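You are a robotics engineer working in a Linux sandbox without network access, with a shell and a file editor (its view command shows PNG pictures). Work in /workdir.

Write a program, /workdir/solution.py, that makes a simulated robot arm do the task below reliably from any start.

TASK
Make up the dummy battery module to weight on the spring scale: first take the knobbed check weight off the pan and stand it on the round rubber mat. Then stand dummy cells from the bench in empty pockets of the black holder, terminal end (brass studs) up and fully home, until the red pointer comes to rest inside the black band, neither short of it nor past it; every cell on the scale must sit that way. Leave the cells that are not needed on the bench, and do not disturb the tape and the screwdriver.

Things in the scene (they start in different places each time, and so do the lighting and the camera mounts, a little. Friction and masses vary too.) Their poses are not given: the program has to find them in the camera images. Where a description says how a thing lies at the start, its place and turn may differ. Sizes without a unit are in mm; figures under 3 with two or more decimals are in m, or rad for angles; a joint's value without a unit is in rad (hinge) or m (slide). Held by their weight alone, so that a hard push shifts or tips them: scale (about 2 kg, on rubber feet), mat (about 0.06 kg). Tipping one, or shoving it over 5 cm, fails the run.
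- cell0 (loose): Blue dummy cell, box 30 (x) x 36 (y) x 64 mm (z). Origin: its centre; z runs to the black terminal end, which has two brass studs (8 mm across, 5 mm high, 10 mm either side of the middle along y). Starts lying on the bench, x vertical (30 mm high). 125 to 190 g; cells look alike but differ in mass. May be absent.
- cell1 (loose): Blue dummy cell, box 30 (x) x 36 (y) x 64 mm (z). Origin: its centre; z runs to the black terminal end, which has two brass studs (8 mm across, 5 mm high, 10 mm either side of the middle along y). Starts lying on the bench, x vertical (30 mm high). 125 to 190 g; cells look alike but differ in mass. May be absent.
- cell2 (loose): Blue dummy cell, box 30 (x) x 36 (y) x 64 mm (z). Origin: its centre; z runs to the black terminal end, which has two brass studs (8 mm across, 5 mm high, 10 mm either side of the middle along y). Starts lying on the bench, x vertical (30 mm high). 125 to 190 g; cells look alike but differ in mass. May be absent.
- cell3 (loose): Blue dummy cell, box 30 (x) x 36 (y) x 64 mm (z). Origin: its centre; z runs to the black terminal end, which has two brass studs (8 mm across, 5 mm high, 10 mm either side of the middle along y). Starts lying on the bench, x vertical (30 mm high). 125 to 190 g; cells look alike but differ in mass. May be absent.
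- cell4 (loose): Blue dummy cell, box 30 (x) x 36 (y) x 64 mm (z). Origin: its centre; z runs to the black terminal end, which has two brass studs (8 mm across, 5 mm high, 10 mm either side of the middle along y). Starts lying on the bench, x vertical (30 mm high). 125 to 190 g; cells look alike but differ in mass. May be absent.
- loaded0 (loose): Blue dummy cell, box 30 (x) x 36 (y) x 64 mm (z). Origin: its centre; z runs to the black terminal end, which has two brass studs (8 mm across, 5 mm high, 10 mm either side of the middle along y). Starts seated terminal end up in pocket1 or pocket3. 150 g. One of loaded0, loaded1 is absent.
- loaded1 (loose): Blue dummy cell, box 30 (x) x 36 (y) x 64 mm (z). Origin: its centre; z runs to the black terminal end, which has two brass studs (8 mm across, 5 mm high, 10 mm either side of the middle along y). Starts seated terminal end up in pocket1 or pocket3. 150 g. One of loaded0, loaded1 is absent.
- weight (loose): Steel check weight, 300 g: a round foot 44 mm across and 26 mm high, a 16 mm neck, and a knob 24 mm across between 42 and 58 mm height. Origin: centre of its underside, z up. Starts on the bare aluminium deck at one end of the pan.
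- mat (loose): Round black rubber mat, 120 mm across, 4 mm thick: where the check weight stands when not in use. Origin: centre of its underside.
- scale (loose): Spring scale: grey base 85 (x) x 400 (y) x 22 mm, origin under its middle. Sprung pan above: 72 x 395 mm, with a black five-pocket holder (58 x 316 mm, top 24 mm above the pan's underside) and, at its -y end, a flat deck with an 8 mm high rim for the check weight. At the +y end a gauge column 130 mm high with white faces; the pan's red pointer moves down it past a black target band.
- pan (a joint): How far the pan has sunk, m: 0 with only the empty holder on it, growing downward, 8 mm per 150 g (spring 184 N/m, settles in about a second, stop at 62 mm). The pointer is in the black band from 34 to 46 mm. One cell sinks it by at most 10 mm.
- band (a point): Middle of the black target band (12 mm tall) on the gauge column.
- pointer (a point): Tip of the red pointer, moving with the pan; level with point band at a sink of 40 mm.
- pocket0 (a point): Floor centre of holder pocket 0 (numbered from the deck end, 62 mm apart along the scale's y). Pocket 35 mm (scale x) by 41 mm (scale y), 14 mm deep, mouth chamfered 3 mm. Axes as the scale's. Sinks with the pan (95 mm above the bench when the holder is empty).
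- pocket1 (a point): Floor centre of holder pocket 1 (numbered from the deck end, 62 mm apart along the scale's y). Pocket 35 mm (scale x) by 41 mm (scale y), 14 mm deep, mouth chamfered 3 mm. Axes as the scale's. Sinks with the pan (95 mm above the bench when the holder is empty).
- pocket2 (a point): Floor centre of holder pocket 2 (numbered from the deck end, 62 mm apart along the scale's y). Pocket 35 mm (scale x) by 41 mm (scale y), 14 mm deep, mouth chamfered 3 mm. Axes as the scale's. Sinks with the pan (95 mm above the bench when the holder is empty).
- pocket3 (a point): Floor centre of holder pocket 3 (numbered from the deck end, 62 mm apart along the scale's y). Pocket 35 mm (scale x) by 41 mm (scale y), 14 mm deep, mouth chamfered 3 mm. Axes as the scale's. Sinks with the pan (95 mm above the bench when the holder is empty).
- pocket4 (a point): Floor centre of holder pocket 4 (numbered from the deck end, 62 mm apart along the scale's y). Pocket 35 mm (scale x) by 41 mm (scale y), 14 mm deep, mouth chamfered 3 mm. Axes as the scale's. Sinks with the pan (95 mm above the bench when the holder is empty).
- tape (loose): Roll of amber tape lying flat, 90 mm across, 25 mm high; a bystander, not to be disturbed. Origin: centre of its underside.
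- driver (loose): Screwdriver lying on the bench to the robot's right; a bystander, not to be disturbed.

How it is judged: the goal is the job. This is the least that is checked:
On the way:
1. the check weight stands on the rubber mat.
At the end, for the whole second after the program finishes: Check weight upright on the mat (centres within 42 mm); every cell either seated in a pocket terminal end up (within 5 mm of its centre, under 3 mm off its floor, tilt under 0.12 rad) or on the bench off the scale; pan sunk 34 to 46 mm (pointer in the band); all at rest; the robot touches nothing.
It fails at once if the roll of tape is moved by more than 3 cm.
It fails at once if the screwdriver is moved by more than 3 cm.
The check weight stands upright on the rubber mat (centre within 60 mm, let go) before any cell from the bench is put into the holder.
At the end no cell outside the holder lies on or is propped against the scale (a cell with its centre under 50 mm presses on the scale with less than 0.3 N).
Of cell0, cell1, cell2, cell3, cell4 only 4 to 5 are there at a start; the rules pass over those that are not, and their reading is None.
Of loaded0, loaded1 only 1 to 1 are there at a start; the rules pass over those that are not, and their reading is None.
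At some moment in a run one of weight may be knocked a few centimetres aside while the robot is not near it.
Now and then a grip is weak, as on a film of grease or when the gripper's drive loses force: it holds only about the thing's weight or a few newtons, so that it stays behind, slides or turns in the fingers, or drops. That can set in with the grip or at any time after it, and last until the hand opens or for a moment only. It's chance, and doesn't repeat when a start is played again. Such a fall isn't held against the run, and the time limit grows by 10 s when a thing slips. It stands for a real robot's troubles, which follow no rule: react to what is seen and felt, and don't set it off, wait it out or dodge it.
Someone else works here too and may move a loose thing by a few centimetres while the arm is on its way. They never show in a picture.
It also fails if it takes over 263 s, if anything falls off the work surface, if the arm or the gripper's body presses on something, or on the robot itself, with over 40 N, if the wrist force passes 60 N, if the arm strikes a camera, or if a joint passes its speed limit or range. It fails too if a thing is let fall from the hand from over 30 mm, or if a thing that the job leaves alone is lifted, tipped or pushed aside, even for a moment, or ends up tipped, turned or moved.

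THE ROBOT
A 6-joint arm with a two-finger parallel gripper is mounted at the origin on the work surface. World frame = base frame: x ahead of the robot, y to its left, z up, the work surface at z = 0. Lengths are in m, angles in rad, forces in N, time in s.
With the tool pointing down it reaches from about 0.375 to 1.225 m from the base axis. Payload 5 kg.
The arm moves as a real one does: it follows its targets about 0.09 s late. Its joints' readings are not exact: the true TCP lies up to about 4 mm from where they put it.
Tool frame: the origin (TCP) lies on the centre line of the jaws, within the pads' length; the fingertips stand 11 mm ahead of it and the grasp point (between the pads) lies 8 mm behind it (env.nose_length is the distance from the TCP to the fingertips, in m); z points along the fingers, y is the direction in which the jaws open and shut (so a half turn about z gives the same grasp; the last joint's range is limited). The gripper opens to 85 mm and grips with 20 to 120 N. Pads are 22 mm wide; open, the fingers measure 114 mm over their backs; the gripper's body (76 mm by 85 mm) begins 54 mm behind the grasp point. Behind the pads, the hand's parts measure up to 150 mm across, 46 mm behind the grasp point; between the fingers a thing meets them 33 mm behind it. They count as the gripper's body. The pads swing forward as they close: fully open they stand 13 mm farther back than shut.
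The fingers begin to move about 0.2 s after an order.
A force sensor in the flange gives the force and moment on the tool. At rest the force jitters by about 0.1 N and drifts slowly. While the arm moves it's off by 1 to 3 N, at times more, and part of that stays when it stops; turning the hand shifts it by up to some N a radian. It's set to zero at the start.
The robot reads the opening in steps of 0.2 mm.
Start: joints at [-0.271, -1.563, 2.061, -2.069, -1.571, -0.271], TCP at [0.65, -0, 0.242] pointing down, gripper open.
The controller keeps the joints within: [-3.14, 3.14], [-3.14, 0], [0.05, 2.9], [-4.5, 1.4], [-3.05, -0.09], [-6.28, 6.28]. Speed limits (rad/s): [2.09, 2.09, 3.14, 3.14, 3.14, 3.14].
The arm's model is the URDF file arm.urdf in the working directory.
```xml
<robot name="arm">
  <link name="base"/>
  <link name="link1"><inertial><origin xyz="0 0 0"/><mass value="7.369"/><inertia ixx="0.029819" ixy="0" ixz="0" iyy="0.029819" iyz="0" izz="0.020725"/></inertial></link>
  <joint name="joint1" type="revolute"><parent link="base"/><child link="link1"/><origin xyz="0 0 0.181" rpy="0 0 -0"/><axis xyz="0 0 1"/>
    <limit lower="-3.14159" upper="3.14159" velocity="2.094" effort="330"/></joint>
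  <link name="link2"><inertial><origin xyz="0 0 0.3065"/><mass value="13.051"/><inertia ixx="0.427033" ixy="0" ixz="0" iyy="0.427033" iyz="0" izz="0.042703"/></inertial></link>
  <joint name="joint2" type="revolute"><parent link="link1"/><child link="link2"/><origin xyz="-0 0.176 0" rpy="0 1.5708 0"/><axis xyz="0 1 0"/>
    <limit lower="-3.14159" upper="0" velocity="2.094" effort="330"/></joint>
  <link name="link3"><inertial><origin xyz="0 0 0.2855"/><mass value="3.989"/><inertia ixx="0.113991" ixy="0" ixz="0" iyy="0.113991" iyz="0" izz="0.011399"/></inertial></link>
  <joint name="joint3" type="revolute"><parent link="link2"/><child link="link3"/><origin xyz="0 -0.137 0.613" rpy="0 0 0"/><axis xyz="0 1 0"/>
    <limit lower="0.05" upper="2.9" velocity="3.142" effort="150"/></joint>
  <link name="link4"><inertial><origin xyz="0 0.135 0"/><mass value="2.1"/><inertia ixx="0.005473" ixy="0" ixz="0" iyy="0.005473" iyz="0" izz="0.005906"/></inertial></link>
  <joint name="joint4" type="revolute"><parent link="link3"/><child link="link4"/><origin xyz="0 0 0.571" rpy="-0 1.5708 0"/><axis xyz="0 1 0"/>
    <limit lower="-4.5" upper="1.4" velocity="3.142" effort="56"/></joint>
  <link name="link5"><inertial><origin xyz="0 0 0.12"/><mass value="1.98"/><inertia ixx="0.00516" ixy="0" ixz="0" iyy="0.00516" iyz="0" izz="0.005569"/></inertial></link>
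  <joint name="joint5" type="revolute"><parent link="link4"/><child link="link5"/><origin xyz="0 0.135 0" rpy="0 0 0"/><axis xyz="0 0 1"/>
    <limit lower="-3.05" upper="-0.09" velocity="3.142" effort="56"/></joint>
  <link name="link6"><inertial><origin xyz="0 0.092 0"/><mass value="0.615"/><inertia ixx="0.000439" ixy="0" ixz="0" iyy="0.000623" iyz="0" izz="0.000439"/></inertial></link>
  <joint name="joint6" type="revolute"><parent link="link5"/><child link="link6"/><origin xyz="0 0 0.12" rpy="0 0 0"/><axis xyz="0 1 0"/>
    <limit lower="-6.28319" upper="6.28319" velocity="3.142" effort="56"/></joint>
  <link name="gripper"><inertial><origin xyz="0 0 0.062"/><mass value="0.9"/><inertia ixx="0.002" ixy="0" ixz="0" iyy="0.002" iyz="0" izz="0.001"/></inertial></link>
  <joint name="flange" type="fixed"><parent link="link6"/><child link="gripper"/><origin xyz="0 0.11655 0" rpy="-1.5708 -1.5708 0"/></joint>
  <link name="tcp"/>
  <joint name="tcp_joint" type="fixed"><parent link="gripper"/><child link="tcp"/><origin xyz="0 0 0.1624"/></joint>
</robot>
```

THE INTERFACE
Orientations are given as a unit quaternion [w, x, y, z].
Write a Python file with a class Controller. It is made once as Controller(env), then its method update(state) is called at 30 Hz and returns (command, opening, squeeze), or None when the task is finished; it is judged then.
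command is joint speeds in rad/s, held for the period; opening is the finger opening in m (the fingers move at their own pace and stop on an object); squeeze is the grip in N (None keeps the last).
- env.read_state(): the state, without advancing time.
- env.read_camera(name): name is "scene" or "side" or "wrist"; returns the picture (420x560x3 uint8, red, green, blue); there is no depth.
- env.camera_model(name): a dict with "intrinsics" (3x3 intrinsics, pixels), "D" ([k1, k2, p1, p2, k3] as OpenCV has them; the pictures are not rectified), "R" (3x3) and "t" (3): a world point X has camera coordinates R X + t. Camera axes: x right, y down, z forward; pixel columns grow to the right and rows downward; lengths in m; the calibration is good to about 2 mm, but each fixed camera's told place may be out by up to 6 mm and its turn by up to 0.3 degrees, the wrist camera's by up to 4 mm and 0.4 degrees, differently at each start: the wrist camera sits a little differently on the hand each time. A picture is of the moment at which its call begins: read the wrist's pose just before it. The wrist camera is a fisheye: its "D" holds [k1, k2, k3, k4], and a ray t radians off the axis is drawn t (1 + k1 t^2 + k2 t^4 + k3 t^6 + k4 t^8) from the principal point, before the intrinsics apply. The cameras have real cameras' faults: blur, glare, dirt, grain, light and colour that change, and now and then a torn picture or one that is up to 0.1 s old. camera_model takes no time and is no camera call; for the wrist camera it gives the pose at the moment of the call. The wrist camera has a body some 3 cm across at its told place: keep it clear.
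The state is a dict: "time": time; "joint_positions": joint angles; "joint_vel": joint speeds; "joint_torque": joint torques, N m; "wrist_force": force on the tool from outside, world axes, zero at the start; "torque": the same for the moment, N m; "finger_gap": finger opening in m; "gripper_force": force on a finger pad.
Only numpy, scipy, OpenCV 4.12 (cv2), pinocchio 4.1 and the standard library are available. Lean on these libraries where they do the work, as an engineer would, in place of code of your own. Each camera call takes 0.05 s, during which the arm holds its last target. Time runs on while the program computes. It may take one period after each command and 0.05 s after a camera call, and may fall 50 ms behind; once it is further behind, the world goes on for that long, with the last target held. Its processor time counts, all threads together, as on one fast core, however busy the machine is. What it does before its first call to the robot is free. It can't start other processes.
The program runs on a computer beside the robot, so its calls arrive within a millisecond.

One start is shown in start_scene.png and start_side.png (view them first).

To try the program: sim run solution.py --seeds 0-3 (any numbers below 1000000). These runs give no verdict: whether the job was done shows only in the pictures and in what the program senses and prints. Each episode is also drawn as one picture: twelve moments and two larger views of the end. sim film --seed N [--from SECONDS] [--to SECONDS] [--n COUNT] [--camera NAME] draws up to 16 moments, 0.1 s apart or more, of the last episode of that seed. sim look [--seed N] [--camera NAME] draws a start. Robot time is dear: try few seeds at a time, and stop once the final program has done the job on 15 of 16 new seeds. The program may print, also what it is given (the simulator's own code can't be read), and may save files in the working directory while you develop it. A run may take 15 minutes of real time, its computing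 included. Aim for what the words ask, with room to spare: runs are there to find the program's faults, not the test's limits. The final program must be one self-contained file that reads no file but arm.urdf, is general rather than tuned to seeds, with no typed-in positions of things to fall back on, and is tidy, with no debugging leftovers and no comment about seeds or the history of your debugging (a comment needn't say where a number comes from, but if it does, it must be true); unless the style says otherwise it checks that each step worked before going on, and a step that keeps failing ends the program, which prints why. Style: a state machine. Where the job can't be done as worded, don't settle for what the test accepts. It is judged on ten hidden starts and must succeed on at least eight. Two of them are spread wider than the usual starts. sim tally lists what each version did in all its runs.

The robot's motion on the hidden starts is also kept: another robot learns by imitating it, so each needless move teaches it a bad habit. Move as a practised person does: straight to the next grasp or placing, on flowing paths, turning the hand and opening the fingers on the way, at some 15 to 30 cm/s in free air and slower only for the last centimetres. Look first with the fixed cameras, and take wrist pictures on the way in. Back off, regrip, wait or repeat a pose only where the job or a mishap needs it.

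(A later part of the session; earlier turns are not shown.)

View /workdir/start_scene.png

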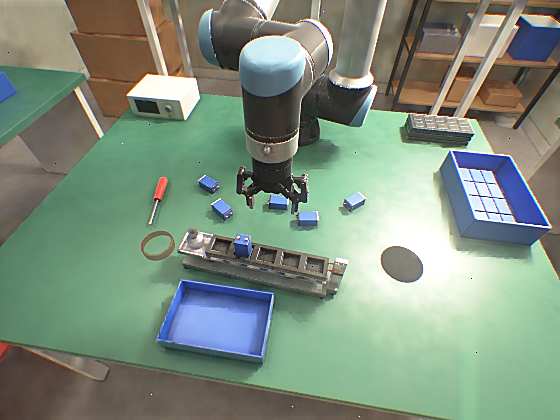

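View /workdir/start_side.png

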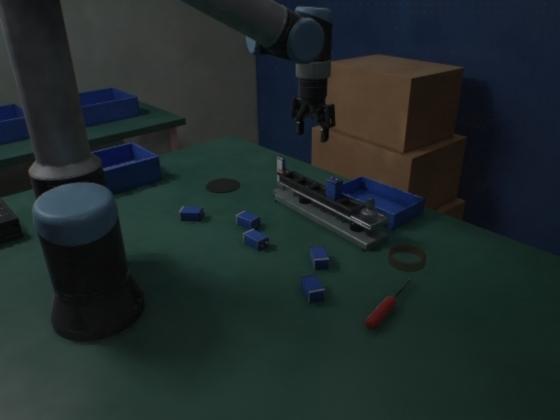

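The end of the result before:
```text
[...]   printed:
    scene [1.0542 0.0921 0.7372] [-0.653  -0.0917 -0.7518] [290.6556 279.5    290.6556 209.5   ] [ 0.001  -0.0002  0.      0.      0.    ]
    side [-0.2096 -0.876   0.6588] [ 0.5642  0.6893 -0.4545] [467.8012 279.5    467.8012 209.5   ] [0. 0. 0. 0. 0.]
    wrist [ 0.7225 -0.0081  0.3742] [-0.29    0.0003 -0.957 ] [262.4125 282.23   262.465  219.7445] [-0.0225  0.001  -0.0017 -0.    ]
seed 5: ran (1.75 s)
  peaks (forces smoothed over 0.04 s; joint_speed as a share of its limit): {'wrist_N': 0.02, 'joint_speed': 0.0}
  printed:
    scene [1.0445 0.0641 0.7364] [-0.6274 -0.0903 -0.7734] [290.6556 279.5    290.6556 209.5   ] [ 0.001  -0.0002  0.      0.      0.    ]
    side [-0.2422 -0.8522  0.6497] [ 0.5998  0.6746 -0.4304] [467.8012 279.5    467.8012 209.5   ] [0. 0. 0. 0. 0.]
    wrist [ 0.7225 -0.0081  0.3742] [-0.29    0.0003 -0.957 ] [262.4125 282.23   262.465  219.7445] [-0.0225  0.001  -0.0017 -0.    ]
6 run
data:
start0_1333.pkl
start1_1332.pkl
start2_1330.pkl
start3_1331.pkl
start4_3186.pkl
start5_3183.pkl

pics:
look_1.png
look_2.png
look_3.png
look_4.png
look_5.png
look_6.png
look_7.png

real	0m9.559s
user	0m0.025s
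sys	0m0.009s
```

```bash
cd /workdir; cat > v.py <<'E'
import pickle,glob,cv2,numpy as np
D=[pickle.load(open(f,'rb')) for f in sorted(glob.glob('data/start*.pkl'))]
for n in ('wrist','side'):
    I=[d[n][1][0][...,::-1] for d in D]
    cv2.imwrite(n+'.png',np.vstack([np.hstack(I[0:3]),np.hstack(I[3:6])]))
d=D[1]
print(d['wrist'][0])
cv2.imwrite('z.png',np.vstack([cv2.resize(d['wrist'][1][0][120:280,80:500,::-1],None,fx=4,fy=4,interpolation=cv2.INTER_CUBIC),cv2.resize(d['scene'][1][0][170:300,150:430,::-1],None,fx=6,fy=6,interpolation=cv2.INTER_CUBIC)]))
E
python3 v.py
```

View /workdir/wrist.png

View /workdir/side.png

View /workdir/z.png

```text
{'intrinsics': array([[262.4125,   0.    , 282.23  ],
       [  0.    , 262.465 , 219.7445],
       [  0.    ,   0.    ,   1.    ]]), 'D': array([-2.25e-02,  9.90e-04, -1.69e-03, -3.00e-05]), 'R': array([[-1.03813007e-04, -9.99999964e-01, -2.47139029e-04],
       [-9.57035188e-01,  2.76893516e-05,  2.89971806e-01],
       [-2.89971788e-01,  2.66623592e-04, -9.57035157e-01]]), 't': array([-0.00797472,  0.58296585,  0.56764323])}
```

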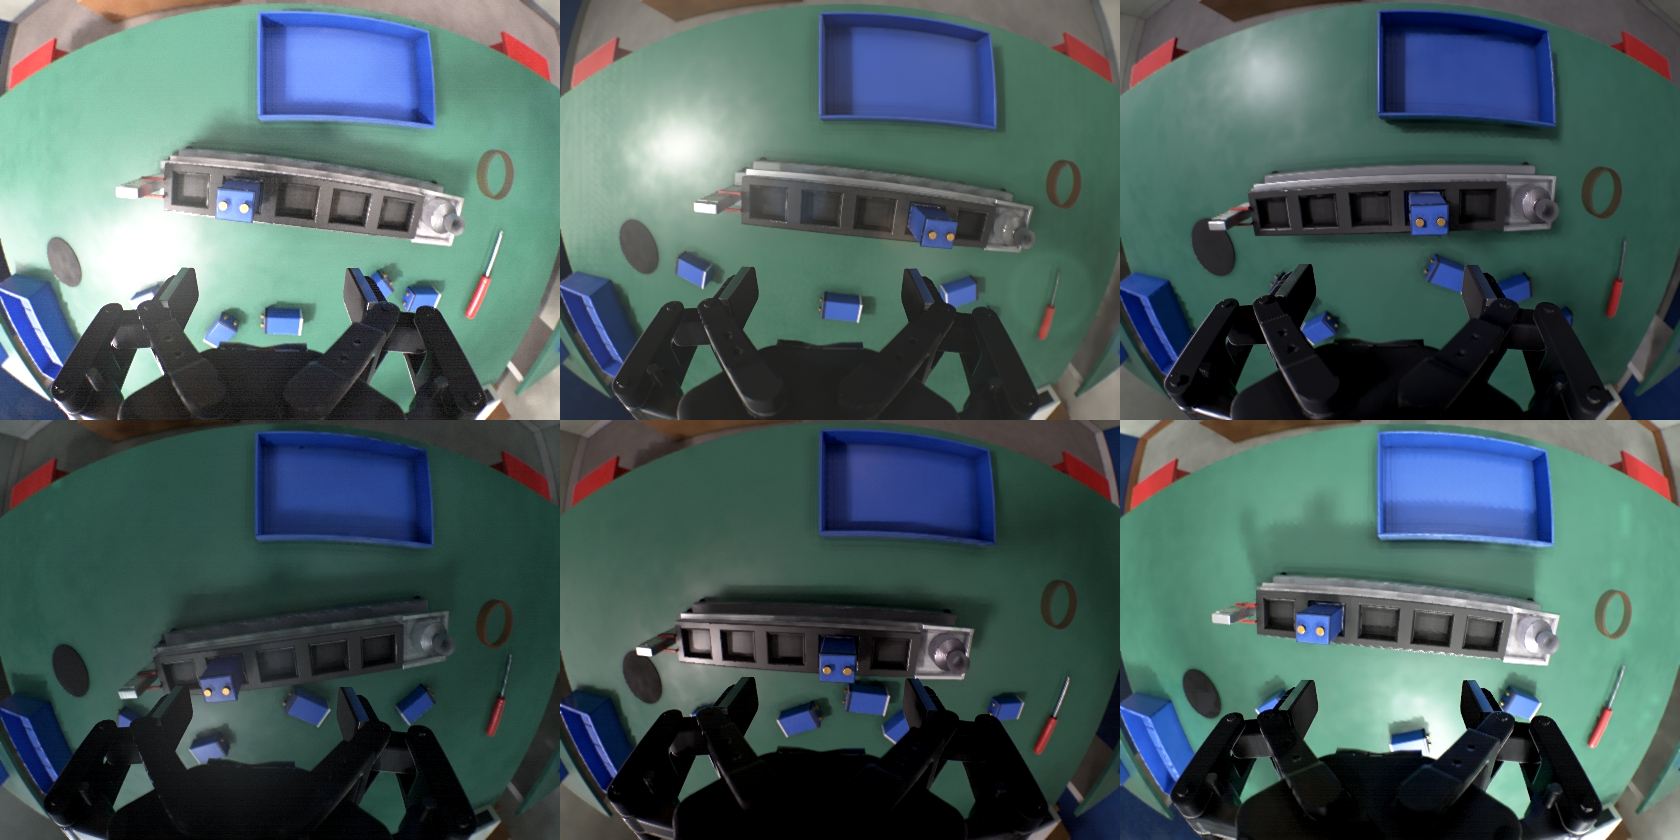

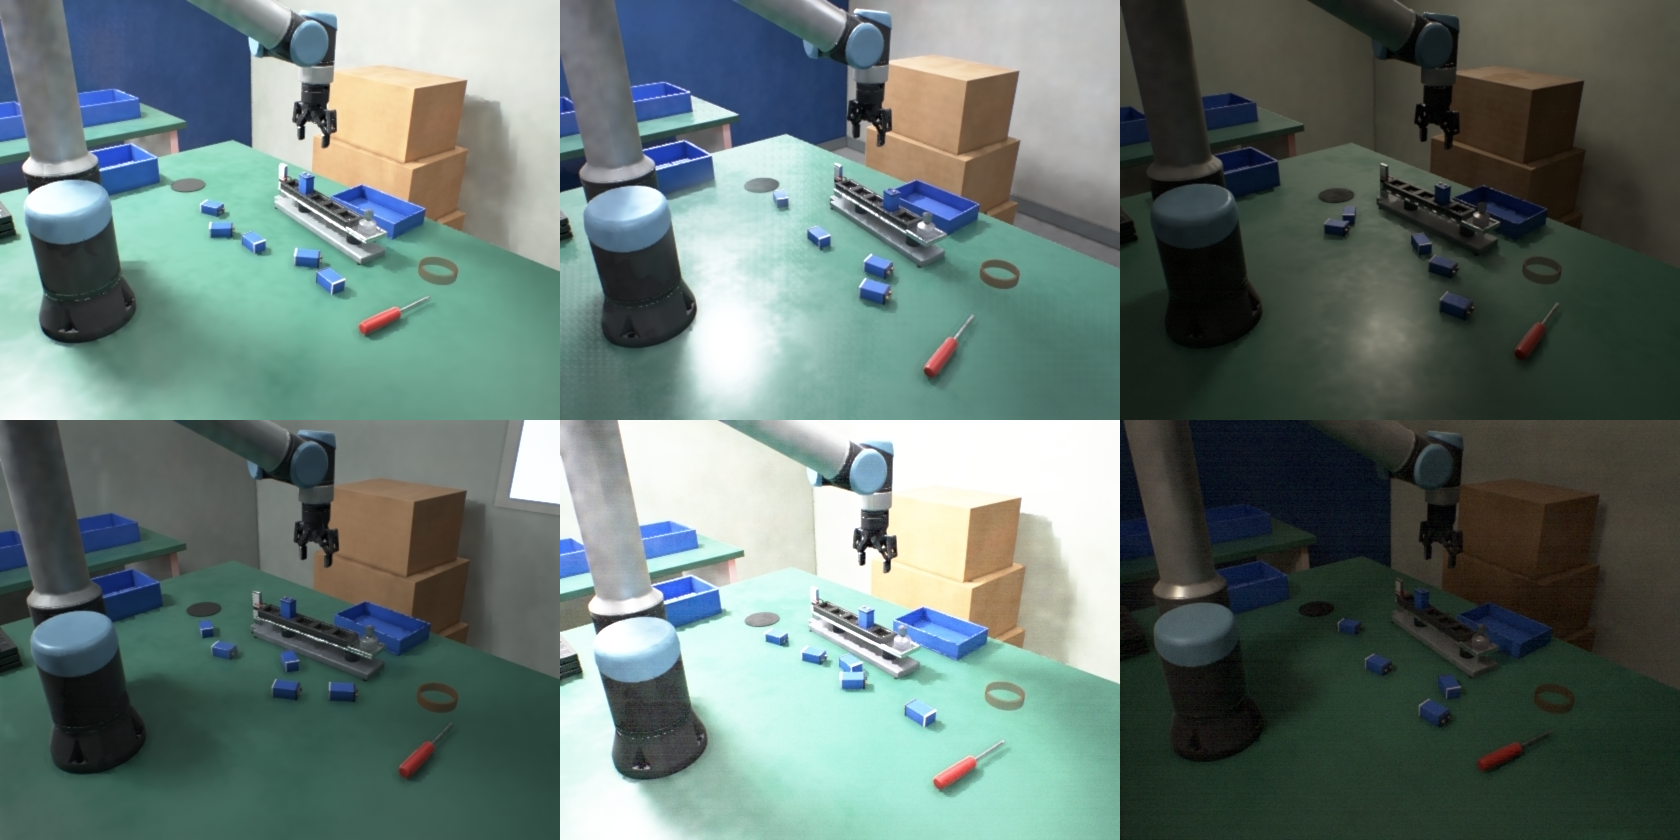

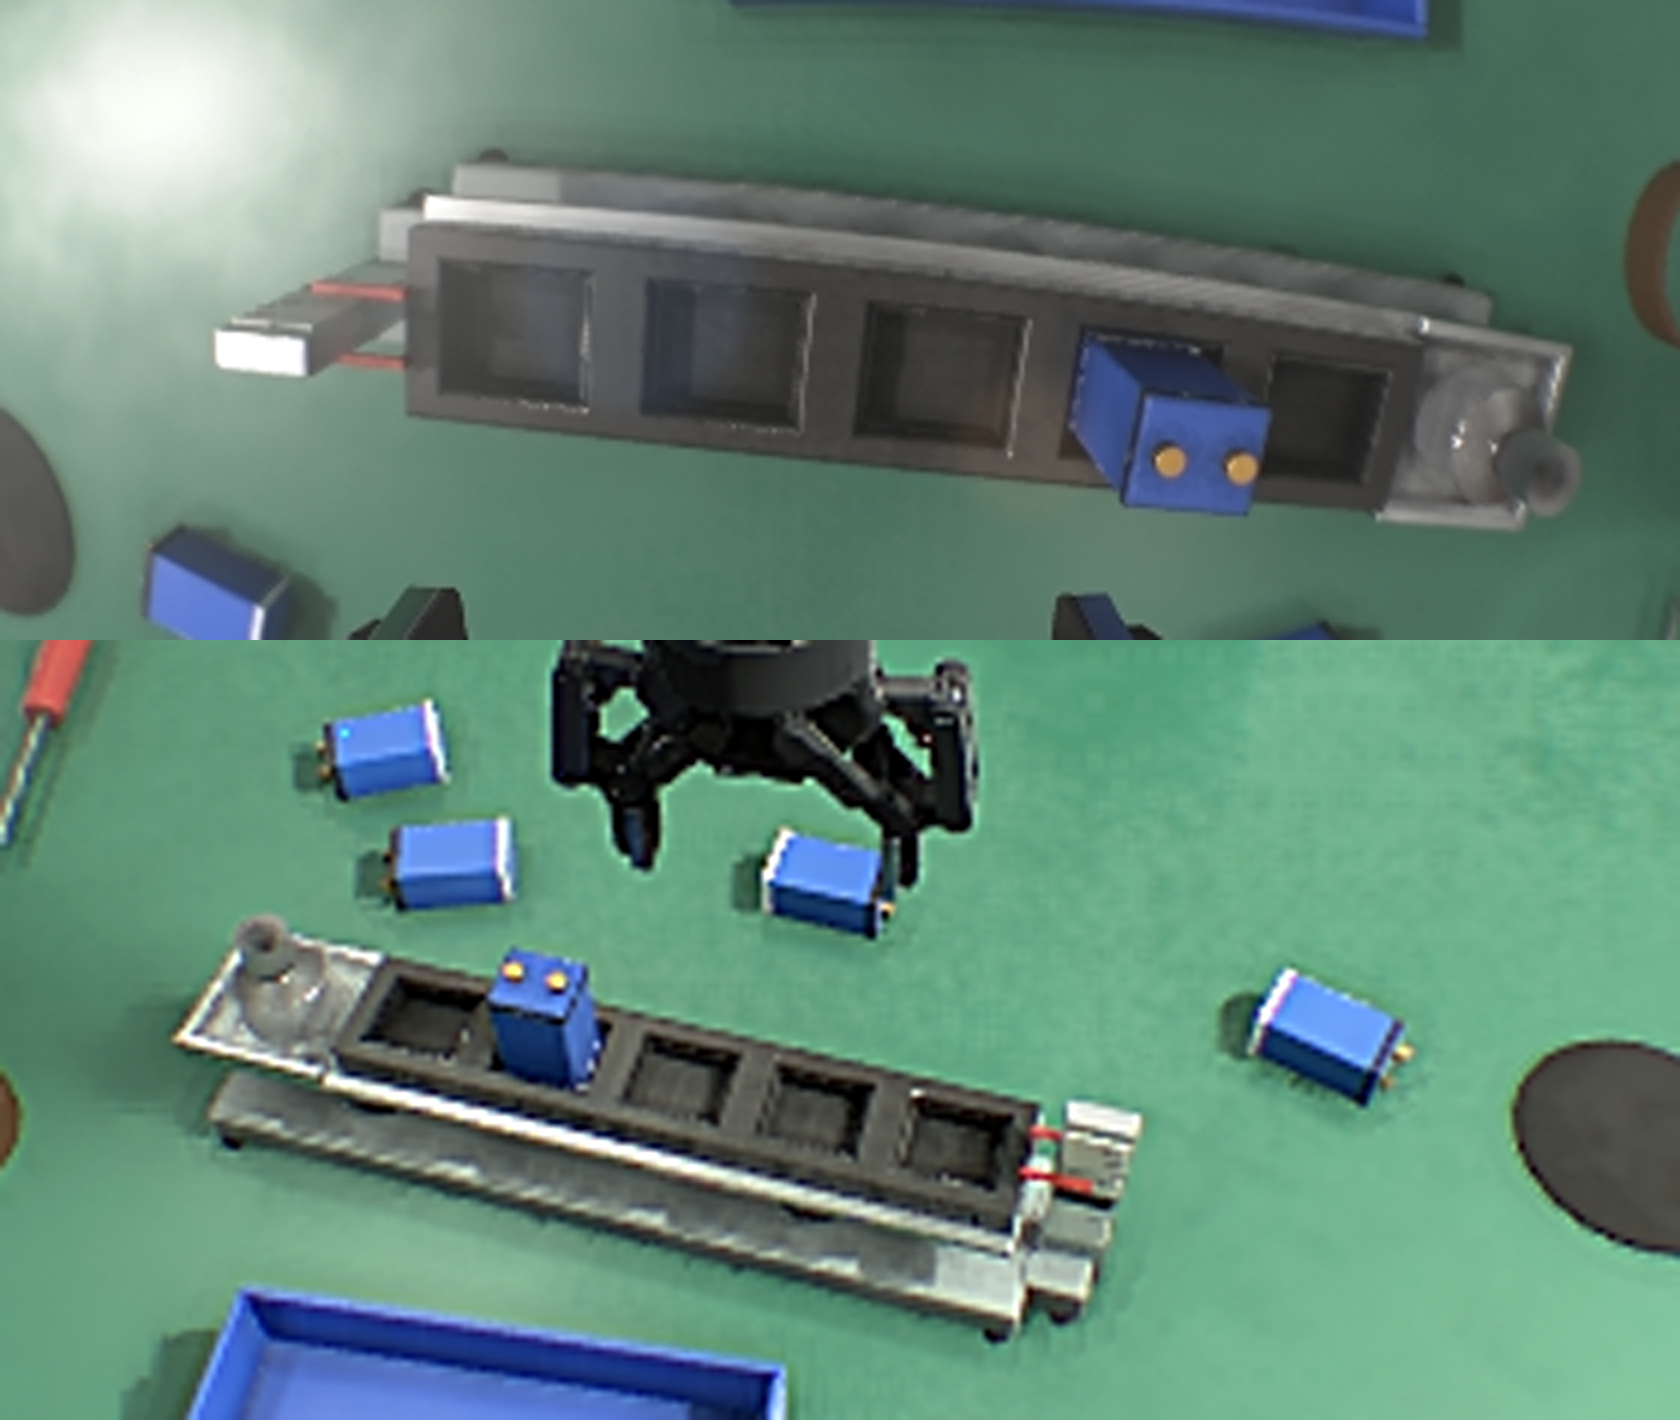

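```bash
cd /workdir; cat > probe1.py <<'E'
import numpy as np, pickle, os, pinocchio as pin
from scipy.spatial.transform import Rotation as Rot
DT=1/30
def hand(heading,tilt):
    # camera on the side of `heading`; tilt>0 leans the body away from the camera side
    return Rot.from_euler('z',heading).as_matrix()@Rot.from_euler('y',-tilt).as_matrix()@R0
class Controller:
    def __init__(s, env):
        global R0
        s.env=env; s.m=pin.buildModelFromUrdf('arm.urdf'); s.d=s.m.createData(); s.f=s.m.getFrameId('tcp')
        s.st=env.read_state(); s.q=np.array(s.st['joint_positions']); s.T=s.fk(s.q); R0=np.round(s.T.rotation); print(s.T)
        s.g=s.run(); s.op=0.085; s.log=[]; s.pics=[]
    def fk(s,q):
        pin.framesForwardKinematics(s.m,s.d,q); return s.d.oMf[s.f].copy()
    def ik(s,T,q):
        for _ in range(4):
            e=pin.log6(s.fk(q).actInv(T)).vector
            q=q+np.linalg.solve(pin.computeFrameJacobian(s.m,s.d,q,s.f),e)
        return q
    def go(s,p,R,dur):
        T0=s.T; w=pin.log3(R@T0.rotation.T); n=int(dur/DT)
        for i in range(1,n+1):
            u=i/n; u=u**3*(10-15*u+6*u*u)
            s.T=pin.SE3(pin.exp3(w*u)@T0.rotation,T0.translation+(np.array(p)-T0.translation)*u)
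            yield
        for _ in range(10): yield
    def snap(s,names=('wrist',)):
        for n in names:
            st=s.env.read_state(); s.pics.append((n,s.env.camera_model(n),s.env.read_camera(n),st))
    def run(s):
        s.snap(('wrist','scene','side'))
        for p,h,t,op,dur in [((.64,-.15,.2),0,0,.06,1.2),((.48,-.1,.12),np.pi/2,.7,.055,2),((.48,-.1,.08),np.pi/2,.7,.055,.7),((.5,-.05,.2),2.2,0,.036,1.5),((.58,-.05,.19),np.pi,-.8,.036,1.5),((.60,.05,.18),np.pi,-.8,.044,1),((.58,.18,.15),np.pi,-.9,.044,1),((.57,.22,.12),np.pi,-1.0,.0,1)]:
            s.op=op
            yield from s.go(p,hand(h,t),dur); s.snap(('wrist','scene','side'))
    def update(s, st):
        s.log.append((st,s.q.copy()))
        try: next(s.g)
        except StopIteration:
            pickle.dump((s.pics,s.log),open('data/probe1.pkl','wb')); return None
        q=s.ik(s.T,s.q); v=(q-s.q)/DT; s.q=q
        return v,s.op,40
E
time sim run probe1.py --seeds 2; python3 -c "
import pickle,cv2,numpy as np
P,L=pickle.load(open('data/probe1.pkl','rb'))
for n in ('wrist','scene','side'):
  I=[p[2][...,::-1] for p in P if p[0]==n]
  cv2.imwrite(n+'.png',np.vstack([np.hstack(I[i:i+3]) for i in (0,3,6)]))
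np.set_printoptions(precision=4,suppress=True,linewidth=200)
for st,q in L[::8]: print(round(st['time'],3),q,st['joint_positions']-q,st['wrist_force'].round(1),st['finger_gap'])
"
```

View /workdir/wrist.png

View /workdir/side.png

View /workdir/scene.png

```text
seed 2: ran (15.22 s)
  peaks (forces smoothed over 0.04 s; joint_speed as a share of its limit): {'wrist_N': 1.22, 'joint_speed': 0.63}
  printed:
      R =
               1  5.43164e-06  7.94861e-05
     5.43447e-06           -1 -3.56286e-05
     7.94859e-05  3.56291e-05           -1
      p =     0.650014 -1.89136e-06     0.242337
seed 2 drawn, picture: /workdir/pics/film_7_2.png
1 run
0.0 [-0.271  -1.5633  2.0612 -2.0688 -1.5708 -0.271 ] [0. 0. 0. 0. 0. 0.] [0. 0. 0.] 0.085386
0.417 [-0.2889 -1.5615  2.0659 -2.0752 -1.5708 -0.2889] [ 0.0102 -0.0011 -0.0027  0.0036  0.      0.01  ] [ 0.2  1.2 -0.7] 0.077682
0.683 [-0.3634 -1.55    2.0815 -2.1023 -1.5708 -0.3634] [ 0.0264 -0.0049 -0.0049  0.0095  0.      0.0261] [0.6 1.2 1. ] 0.05992
0.95 [-0.4523 -1.5268  2.0915 -2.1355 -1.5708 -0.4523] [ 0.0241 -0.0072 -0.0019  0.0091 -0.      0.0242] [-0.   0.   0.4] 0.05992
1.217 [-0.4956 -1.5115  2.0926 -2.152  -1.5708 -0.4956] [ 0.0072 -0.0026 -0.      0.0029 -0.      0.0075] [-0.6 -1.  -0. ] 0.05992
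1.483 [-0.4981 -1.5105  2.0926 -2.1529 -1.5708 -0.4981] [-0.0001  0.     -0.      0.     -0.      0.0001] [ 0.3 -0.   0. ] 0.05992
1.9 [-0.4982 -1.5106  2.0928 -2.1531 -1.5705 -0.4988] [ 0.0001  0.0001 -0.0002  0.0002 -0.0002  0.0006] [0.3 0.3 0.1] 0.05992
2.167 [-0.5118 -1.5226  2.1134 -2.1684 -1.5441 -0.565 ] [ 0.0068  0.0059 -0.0103  0.0073 -0.0131  0.0328] [0.5 0.1 0.6] 0.054998
2.433 [-0.565  -1.5605  2.1805 -2.2032 -1.4454 -0.8092] [ 0.0201  0.0131 -0.0236  0.0094 -0.0364  0.0901] [-0.   0.2  0.5] 0.054998
2.7 [-0.6606 -1.6028  2.2641 -2.1851 -1.2868 -1.2362] [ 0.0311  0.0109 -0.0236 -0.0147 -0.0489  0.1402] [-0.2 -0.2  0.4] 0.054998
2.967 [-0.761  -1.6127  2.3138 -2.0559 -1.1555 -1.7601] [ 0.0275 -0.0012 -0.0102 -0.0464 -0.0317  0.1568] [ 0.2 -0.4  1.5] 0.054998
3.233 [-0.8214 -1.5852  2.3213 -1.8946 -1.1148 -2.2163] [ 0.0135 -0.01    0.0003 -0.0443 -0.005   0.1212] [ 0.1 -1.7  0. ] 0.054998
3.5 [-0.8424 -1.5556  2.3158 -1.8    -1.1234 -2.4766] [ 0.0038 -0.0072  0.0017 -0.0208  0.0036  0.0582] [-0.4  0.7  0.8] 0.054998
3.767 [-0.8461 -1.5462  2.3135 -1.7758 -1.1295 -2.5457] [ 0.0003 -0.001   0.0003 -0.0028  0.0008  0.0082] [-0.9  1.   0.7] 0.054998
4.033 [-0.8462 -1.5461  2.3135 -1.7756 -1.1296 -2.5464] [-0.  0. -0. -0.  0.  0.] [-0.2  0.8  0.9] 0.054998
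4.45 [-0.8462 -1.5429  2.3152 -1.7804 -1.1296 -2.5464] [ 0.     -0.0026 -0.0014  0.0039  0.     -0.    ] [-0.1  1.1  1.5] 0.054998
4.717 [-0.8462 -1.5056  2.3337 -1.8362 -1.1296 -2.5464] [ 0.     -0.0136 -0.0065  0.0198  0.     -0.    ] [0.3 0.3 2. ] 0.054998
4.983 [-0.8462 -1.4807  2.3444 -1.8718 -1.1296 -2.5464] [-0.     -0.0028 -0.001   0.0043 -0.     -0.    ] [-0.6  0.5 -1. ] 0.054998
5.25 [-0.8462 -1.4806  2.3444 -1.8719 -1.1296 -2.5464] [-0.  0.  0.  0.  0. -0.] [-0.5  1.   0.9] 0.054998
5.667 [-0.842  -1.4853  2.3443 -1.8743 -1.1339 -2.5471] [-0.0031  0.0036  0.0001  0.0018  0.0032  0.0005] [-0.4  0.2  0.2] 0.054998
5.933 [-0.7919 -1.5397  2.3432 -1.9036 -1.186  -2.5559] [-0.0211  0.0224  0.0005  0.0122  0.0217  0.0037] [-1.3 -1.2 -1.3] 0.035952
6.2 [-0.6819 -1.6421  2.341  -1.9702 -1.3046 -2.5787] [-0.0368  0.0322  0.0005  0.0224  0.0399  0.0081] [ 0.2  1.4 -0.7] 0.035952
6.467 [-0.5542 -1.735   2.3413 -2.0527 -1.4498 -2.6143] [-0.0363  0.0241 -0.0006  0.024   0.042   0.0112] [-0.1  2.5  0.9] 0.035952
6.733 [-0.4709 -1.7828  2.3442 -2.1112 -1.5493 -2.6456] [-0.0183  0.0096 -0.001   0.0133  0.0225  0.0075] [ 0.1  2.1 -0.4] 0.035952
7.0 [-0.4533 -1.7917  2.3452 -2.1243 -1.5708 -2.6533] [-0.001   0.0004 -0.0001  0.0009  0.0015  0.0006] [-1.   1.7 -0.1] 0.035952
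7.267 [-0.4533 -1.7917  2.3452 -2.1243 -1.5708 -2.6533] [ 0. -0. -0.  0.  0. -0.] [-1.4  1.4 -0.2] 0.035952
7.683 [-0.4517 -1.7946  2.3517 -2.1438 -1.571  -2.6688] [-0.0011  0.0019 -0.0045  0.0133  0.0001  0.0106] [-1.2  0.4 -0.2] 0.035952
7.95 [-0.4449 -1.8132  2.4071 -2.312  -1.5629 -2.803 ] [-0.0017  0.0065 -0.0226  0.0676 -0.0049  0.054 ] [-2.5  1.1  0.1] 0.035952
8.217 [-0.4641 -1.8157  2.5164 -2.6579 -1.491  -3.0802] [ 0.0105 -0.0043 -0.0352  0.1136 -0.0308  0.0912] [-2.7  1.  -0. ] 0.035952
8.483 [-0.5326 -1.7502  2.6188 -3.0362 -1.3211 -3.3837] [ 0.0231 -0.0255 -0.026   0.1044 -0.0551  0.0838] [-1.3  0.5 -0.7] 0.035952
8.75 [-0.5918 -1.6705  2.6639 -3.2549 -1.1782 -3.5598] [ 0.013  -0.0189 -0.0082  0.0457 -0.0321  0.0369] [-1.7  0.8 -1.9] 0.035952
9.017 [-0.6022 -1.6545  2.6698 -3.2897 -1.1523 -3.5882] [ 0.0003 -0.0005 -0.0002  0.0017 -0.0013  0.0014] [-2.5  0.7 -0.9] 0.035952
9.283 [-0.6022 -1.6545  2.6698 -3.2897 -1.1523 -3.5882] [-0.  0. -0. -0. -0. -0.] [-2.3  0.6 -1. ] 0.035952
9.7 [-0.5783 -1.647   2.6688 -3.3042 -1.1679 -3.5684] [-0.0147 -0.0046  0.0005  0.0087  0.0094 -0.012 ] [-2.  -0.7 -0.5] 0.03959
9.967 [-0.4626 -1.6084  2.6592 -3.3662 -1.2449 -3.476 ] [-0.0405 -0.0138  0.0041  0.0203  0.027  -0.0316] [-2.4 -0.9  0.5] 0.044084
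10.233 [-0.3463 -1.5664  2.6415 -3.4153 -1.3249 -3.3878] [-0.0275 -0.0101  0.0048  0.0107  0.0191 -0.0206] [-2.8  0.2 -0.6] 0.044084
10.5 [-0.322  -1.5573  2.6368 -3.4238 -1.3418 -3.37  ] [-0.0009 -0.0004  0.0002  0.0004  0.0009 -0.0009] [-2.2  0.8 -0.8] 0.044084
10.767 [-0.322  -1.5573  2.6368 -3.4238 -1.3418 -3.37  ] [ 0.  0. -0.  0.  0. -0.] [-2.1  0.1 -0.9] 0.044084
11.183 [-0.2953 -1.5424  2.6417 -3.4567 -1.3587 -3.3486] [-0.0165 -0.0091 -0.0031  0.0199  0.0103 -0.013 ] [-1.6 -0.8 -0.4] 0.044084
11.45 [-0.1596 -1.4609  2.6545 -3.608  -1.4511 -3.2474] [-0.0484 -0.0298 -0.0028  0.0511  0.0336 -0.0347] [-1.5  0.   0.1] 0.044084
11.717 [-0.0145 -1.3688  2.6485 -3.7418 -1.5595 -3.1507] [-0.0349 -0.0222  0.0029  0.03    0.0268 -0.0225] [-1.5  2.5 -0.5] 0.044084
11.983 [ 0.0165 -1.349   2.645  -3.7667 -1.5837 -3.1313] [-0.0012 -0.0008  0.0002  0.0013  0.0013 -0.001 ] [-2.   1.  -0.7] 0.044084
12.25 [ 0.0165 -1.349   2.645  -3.7667 -1.5837 -3.1313] [ 0.  0. -0.  0.  0. -0.] [-1.5  0.5 -0.8] 0.044084
12.667 [ 0.0262 -1.3318  2.646  -3.7935 -1.5915 -3.1255] [-0.0059 -0.0106 -0.0007  0.0162  0.0047 -0.0035] [-1.9 -0.2 -0.5] 0.040446
12.933 [ 0.0732 -1.2481  2.6474 -3.9188 -1.6303 -3.0989] [-0.0165 -0.0294  0.0001  0.0428  0.0138 -0.009 ] [-2.   0.1 -0.6] 0.00107
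13.2 [ 0.1216 -1.1632  2.6425 -4.038  -1.6725 -3.0748] [-0.0116 -0.0201  0.0016  0.0278  0.0103 -0.0056] [-1.7  0.7 -1.5] 0.0
13.467 [ 0.1319 -1.1454  2.6407 -4.0621 -1.6817 -3.07  ] [-0.0004 -0.0006  0.0001  0.0012  0.0005 -0.0003] [-2.3  0.7 -1. ] 0.0
13.733 [ 0.1319 -1.1454  2.6407 -4.0621 -1.6817 -3.07  ] [-0.  0. -0. -0.  0. -0.] [-1.8  0.8 -0.5] 0.0

real	0m14.278s
user	0m0.027s
sys	0m0.000s
```

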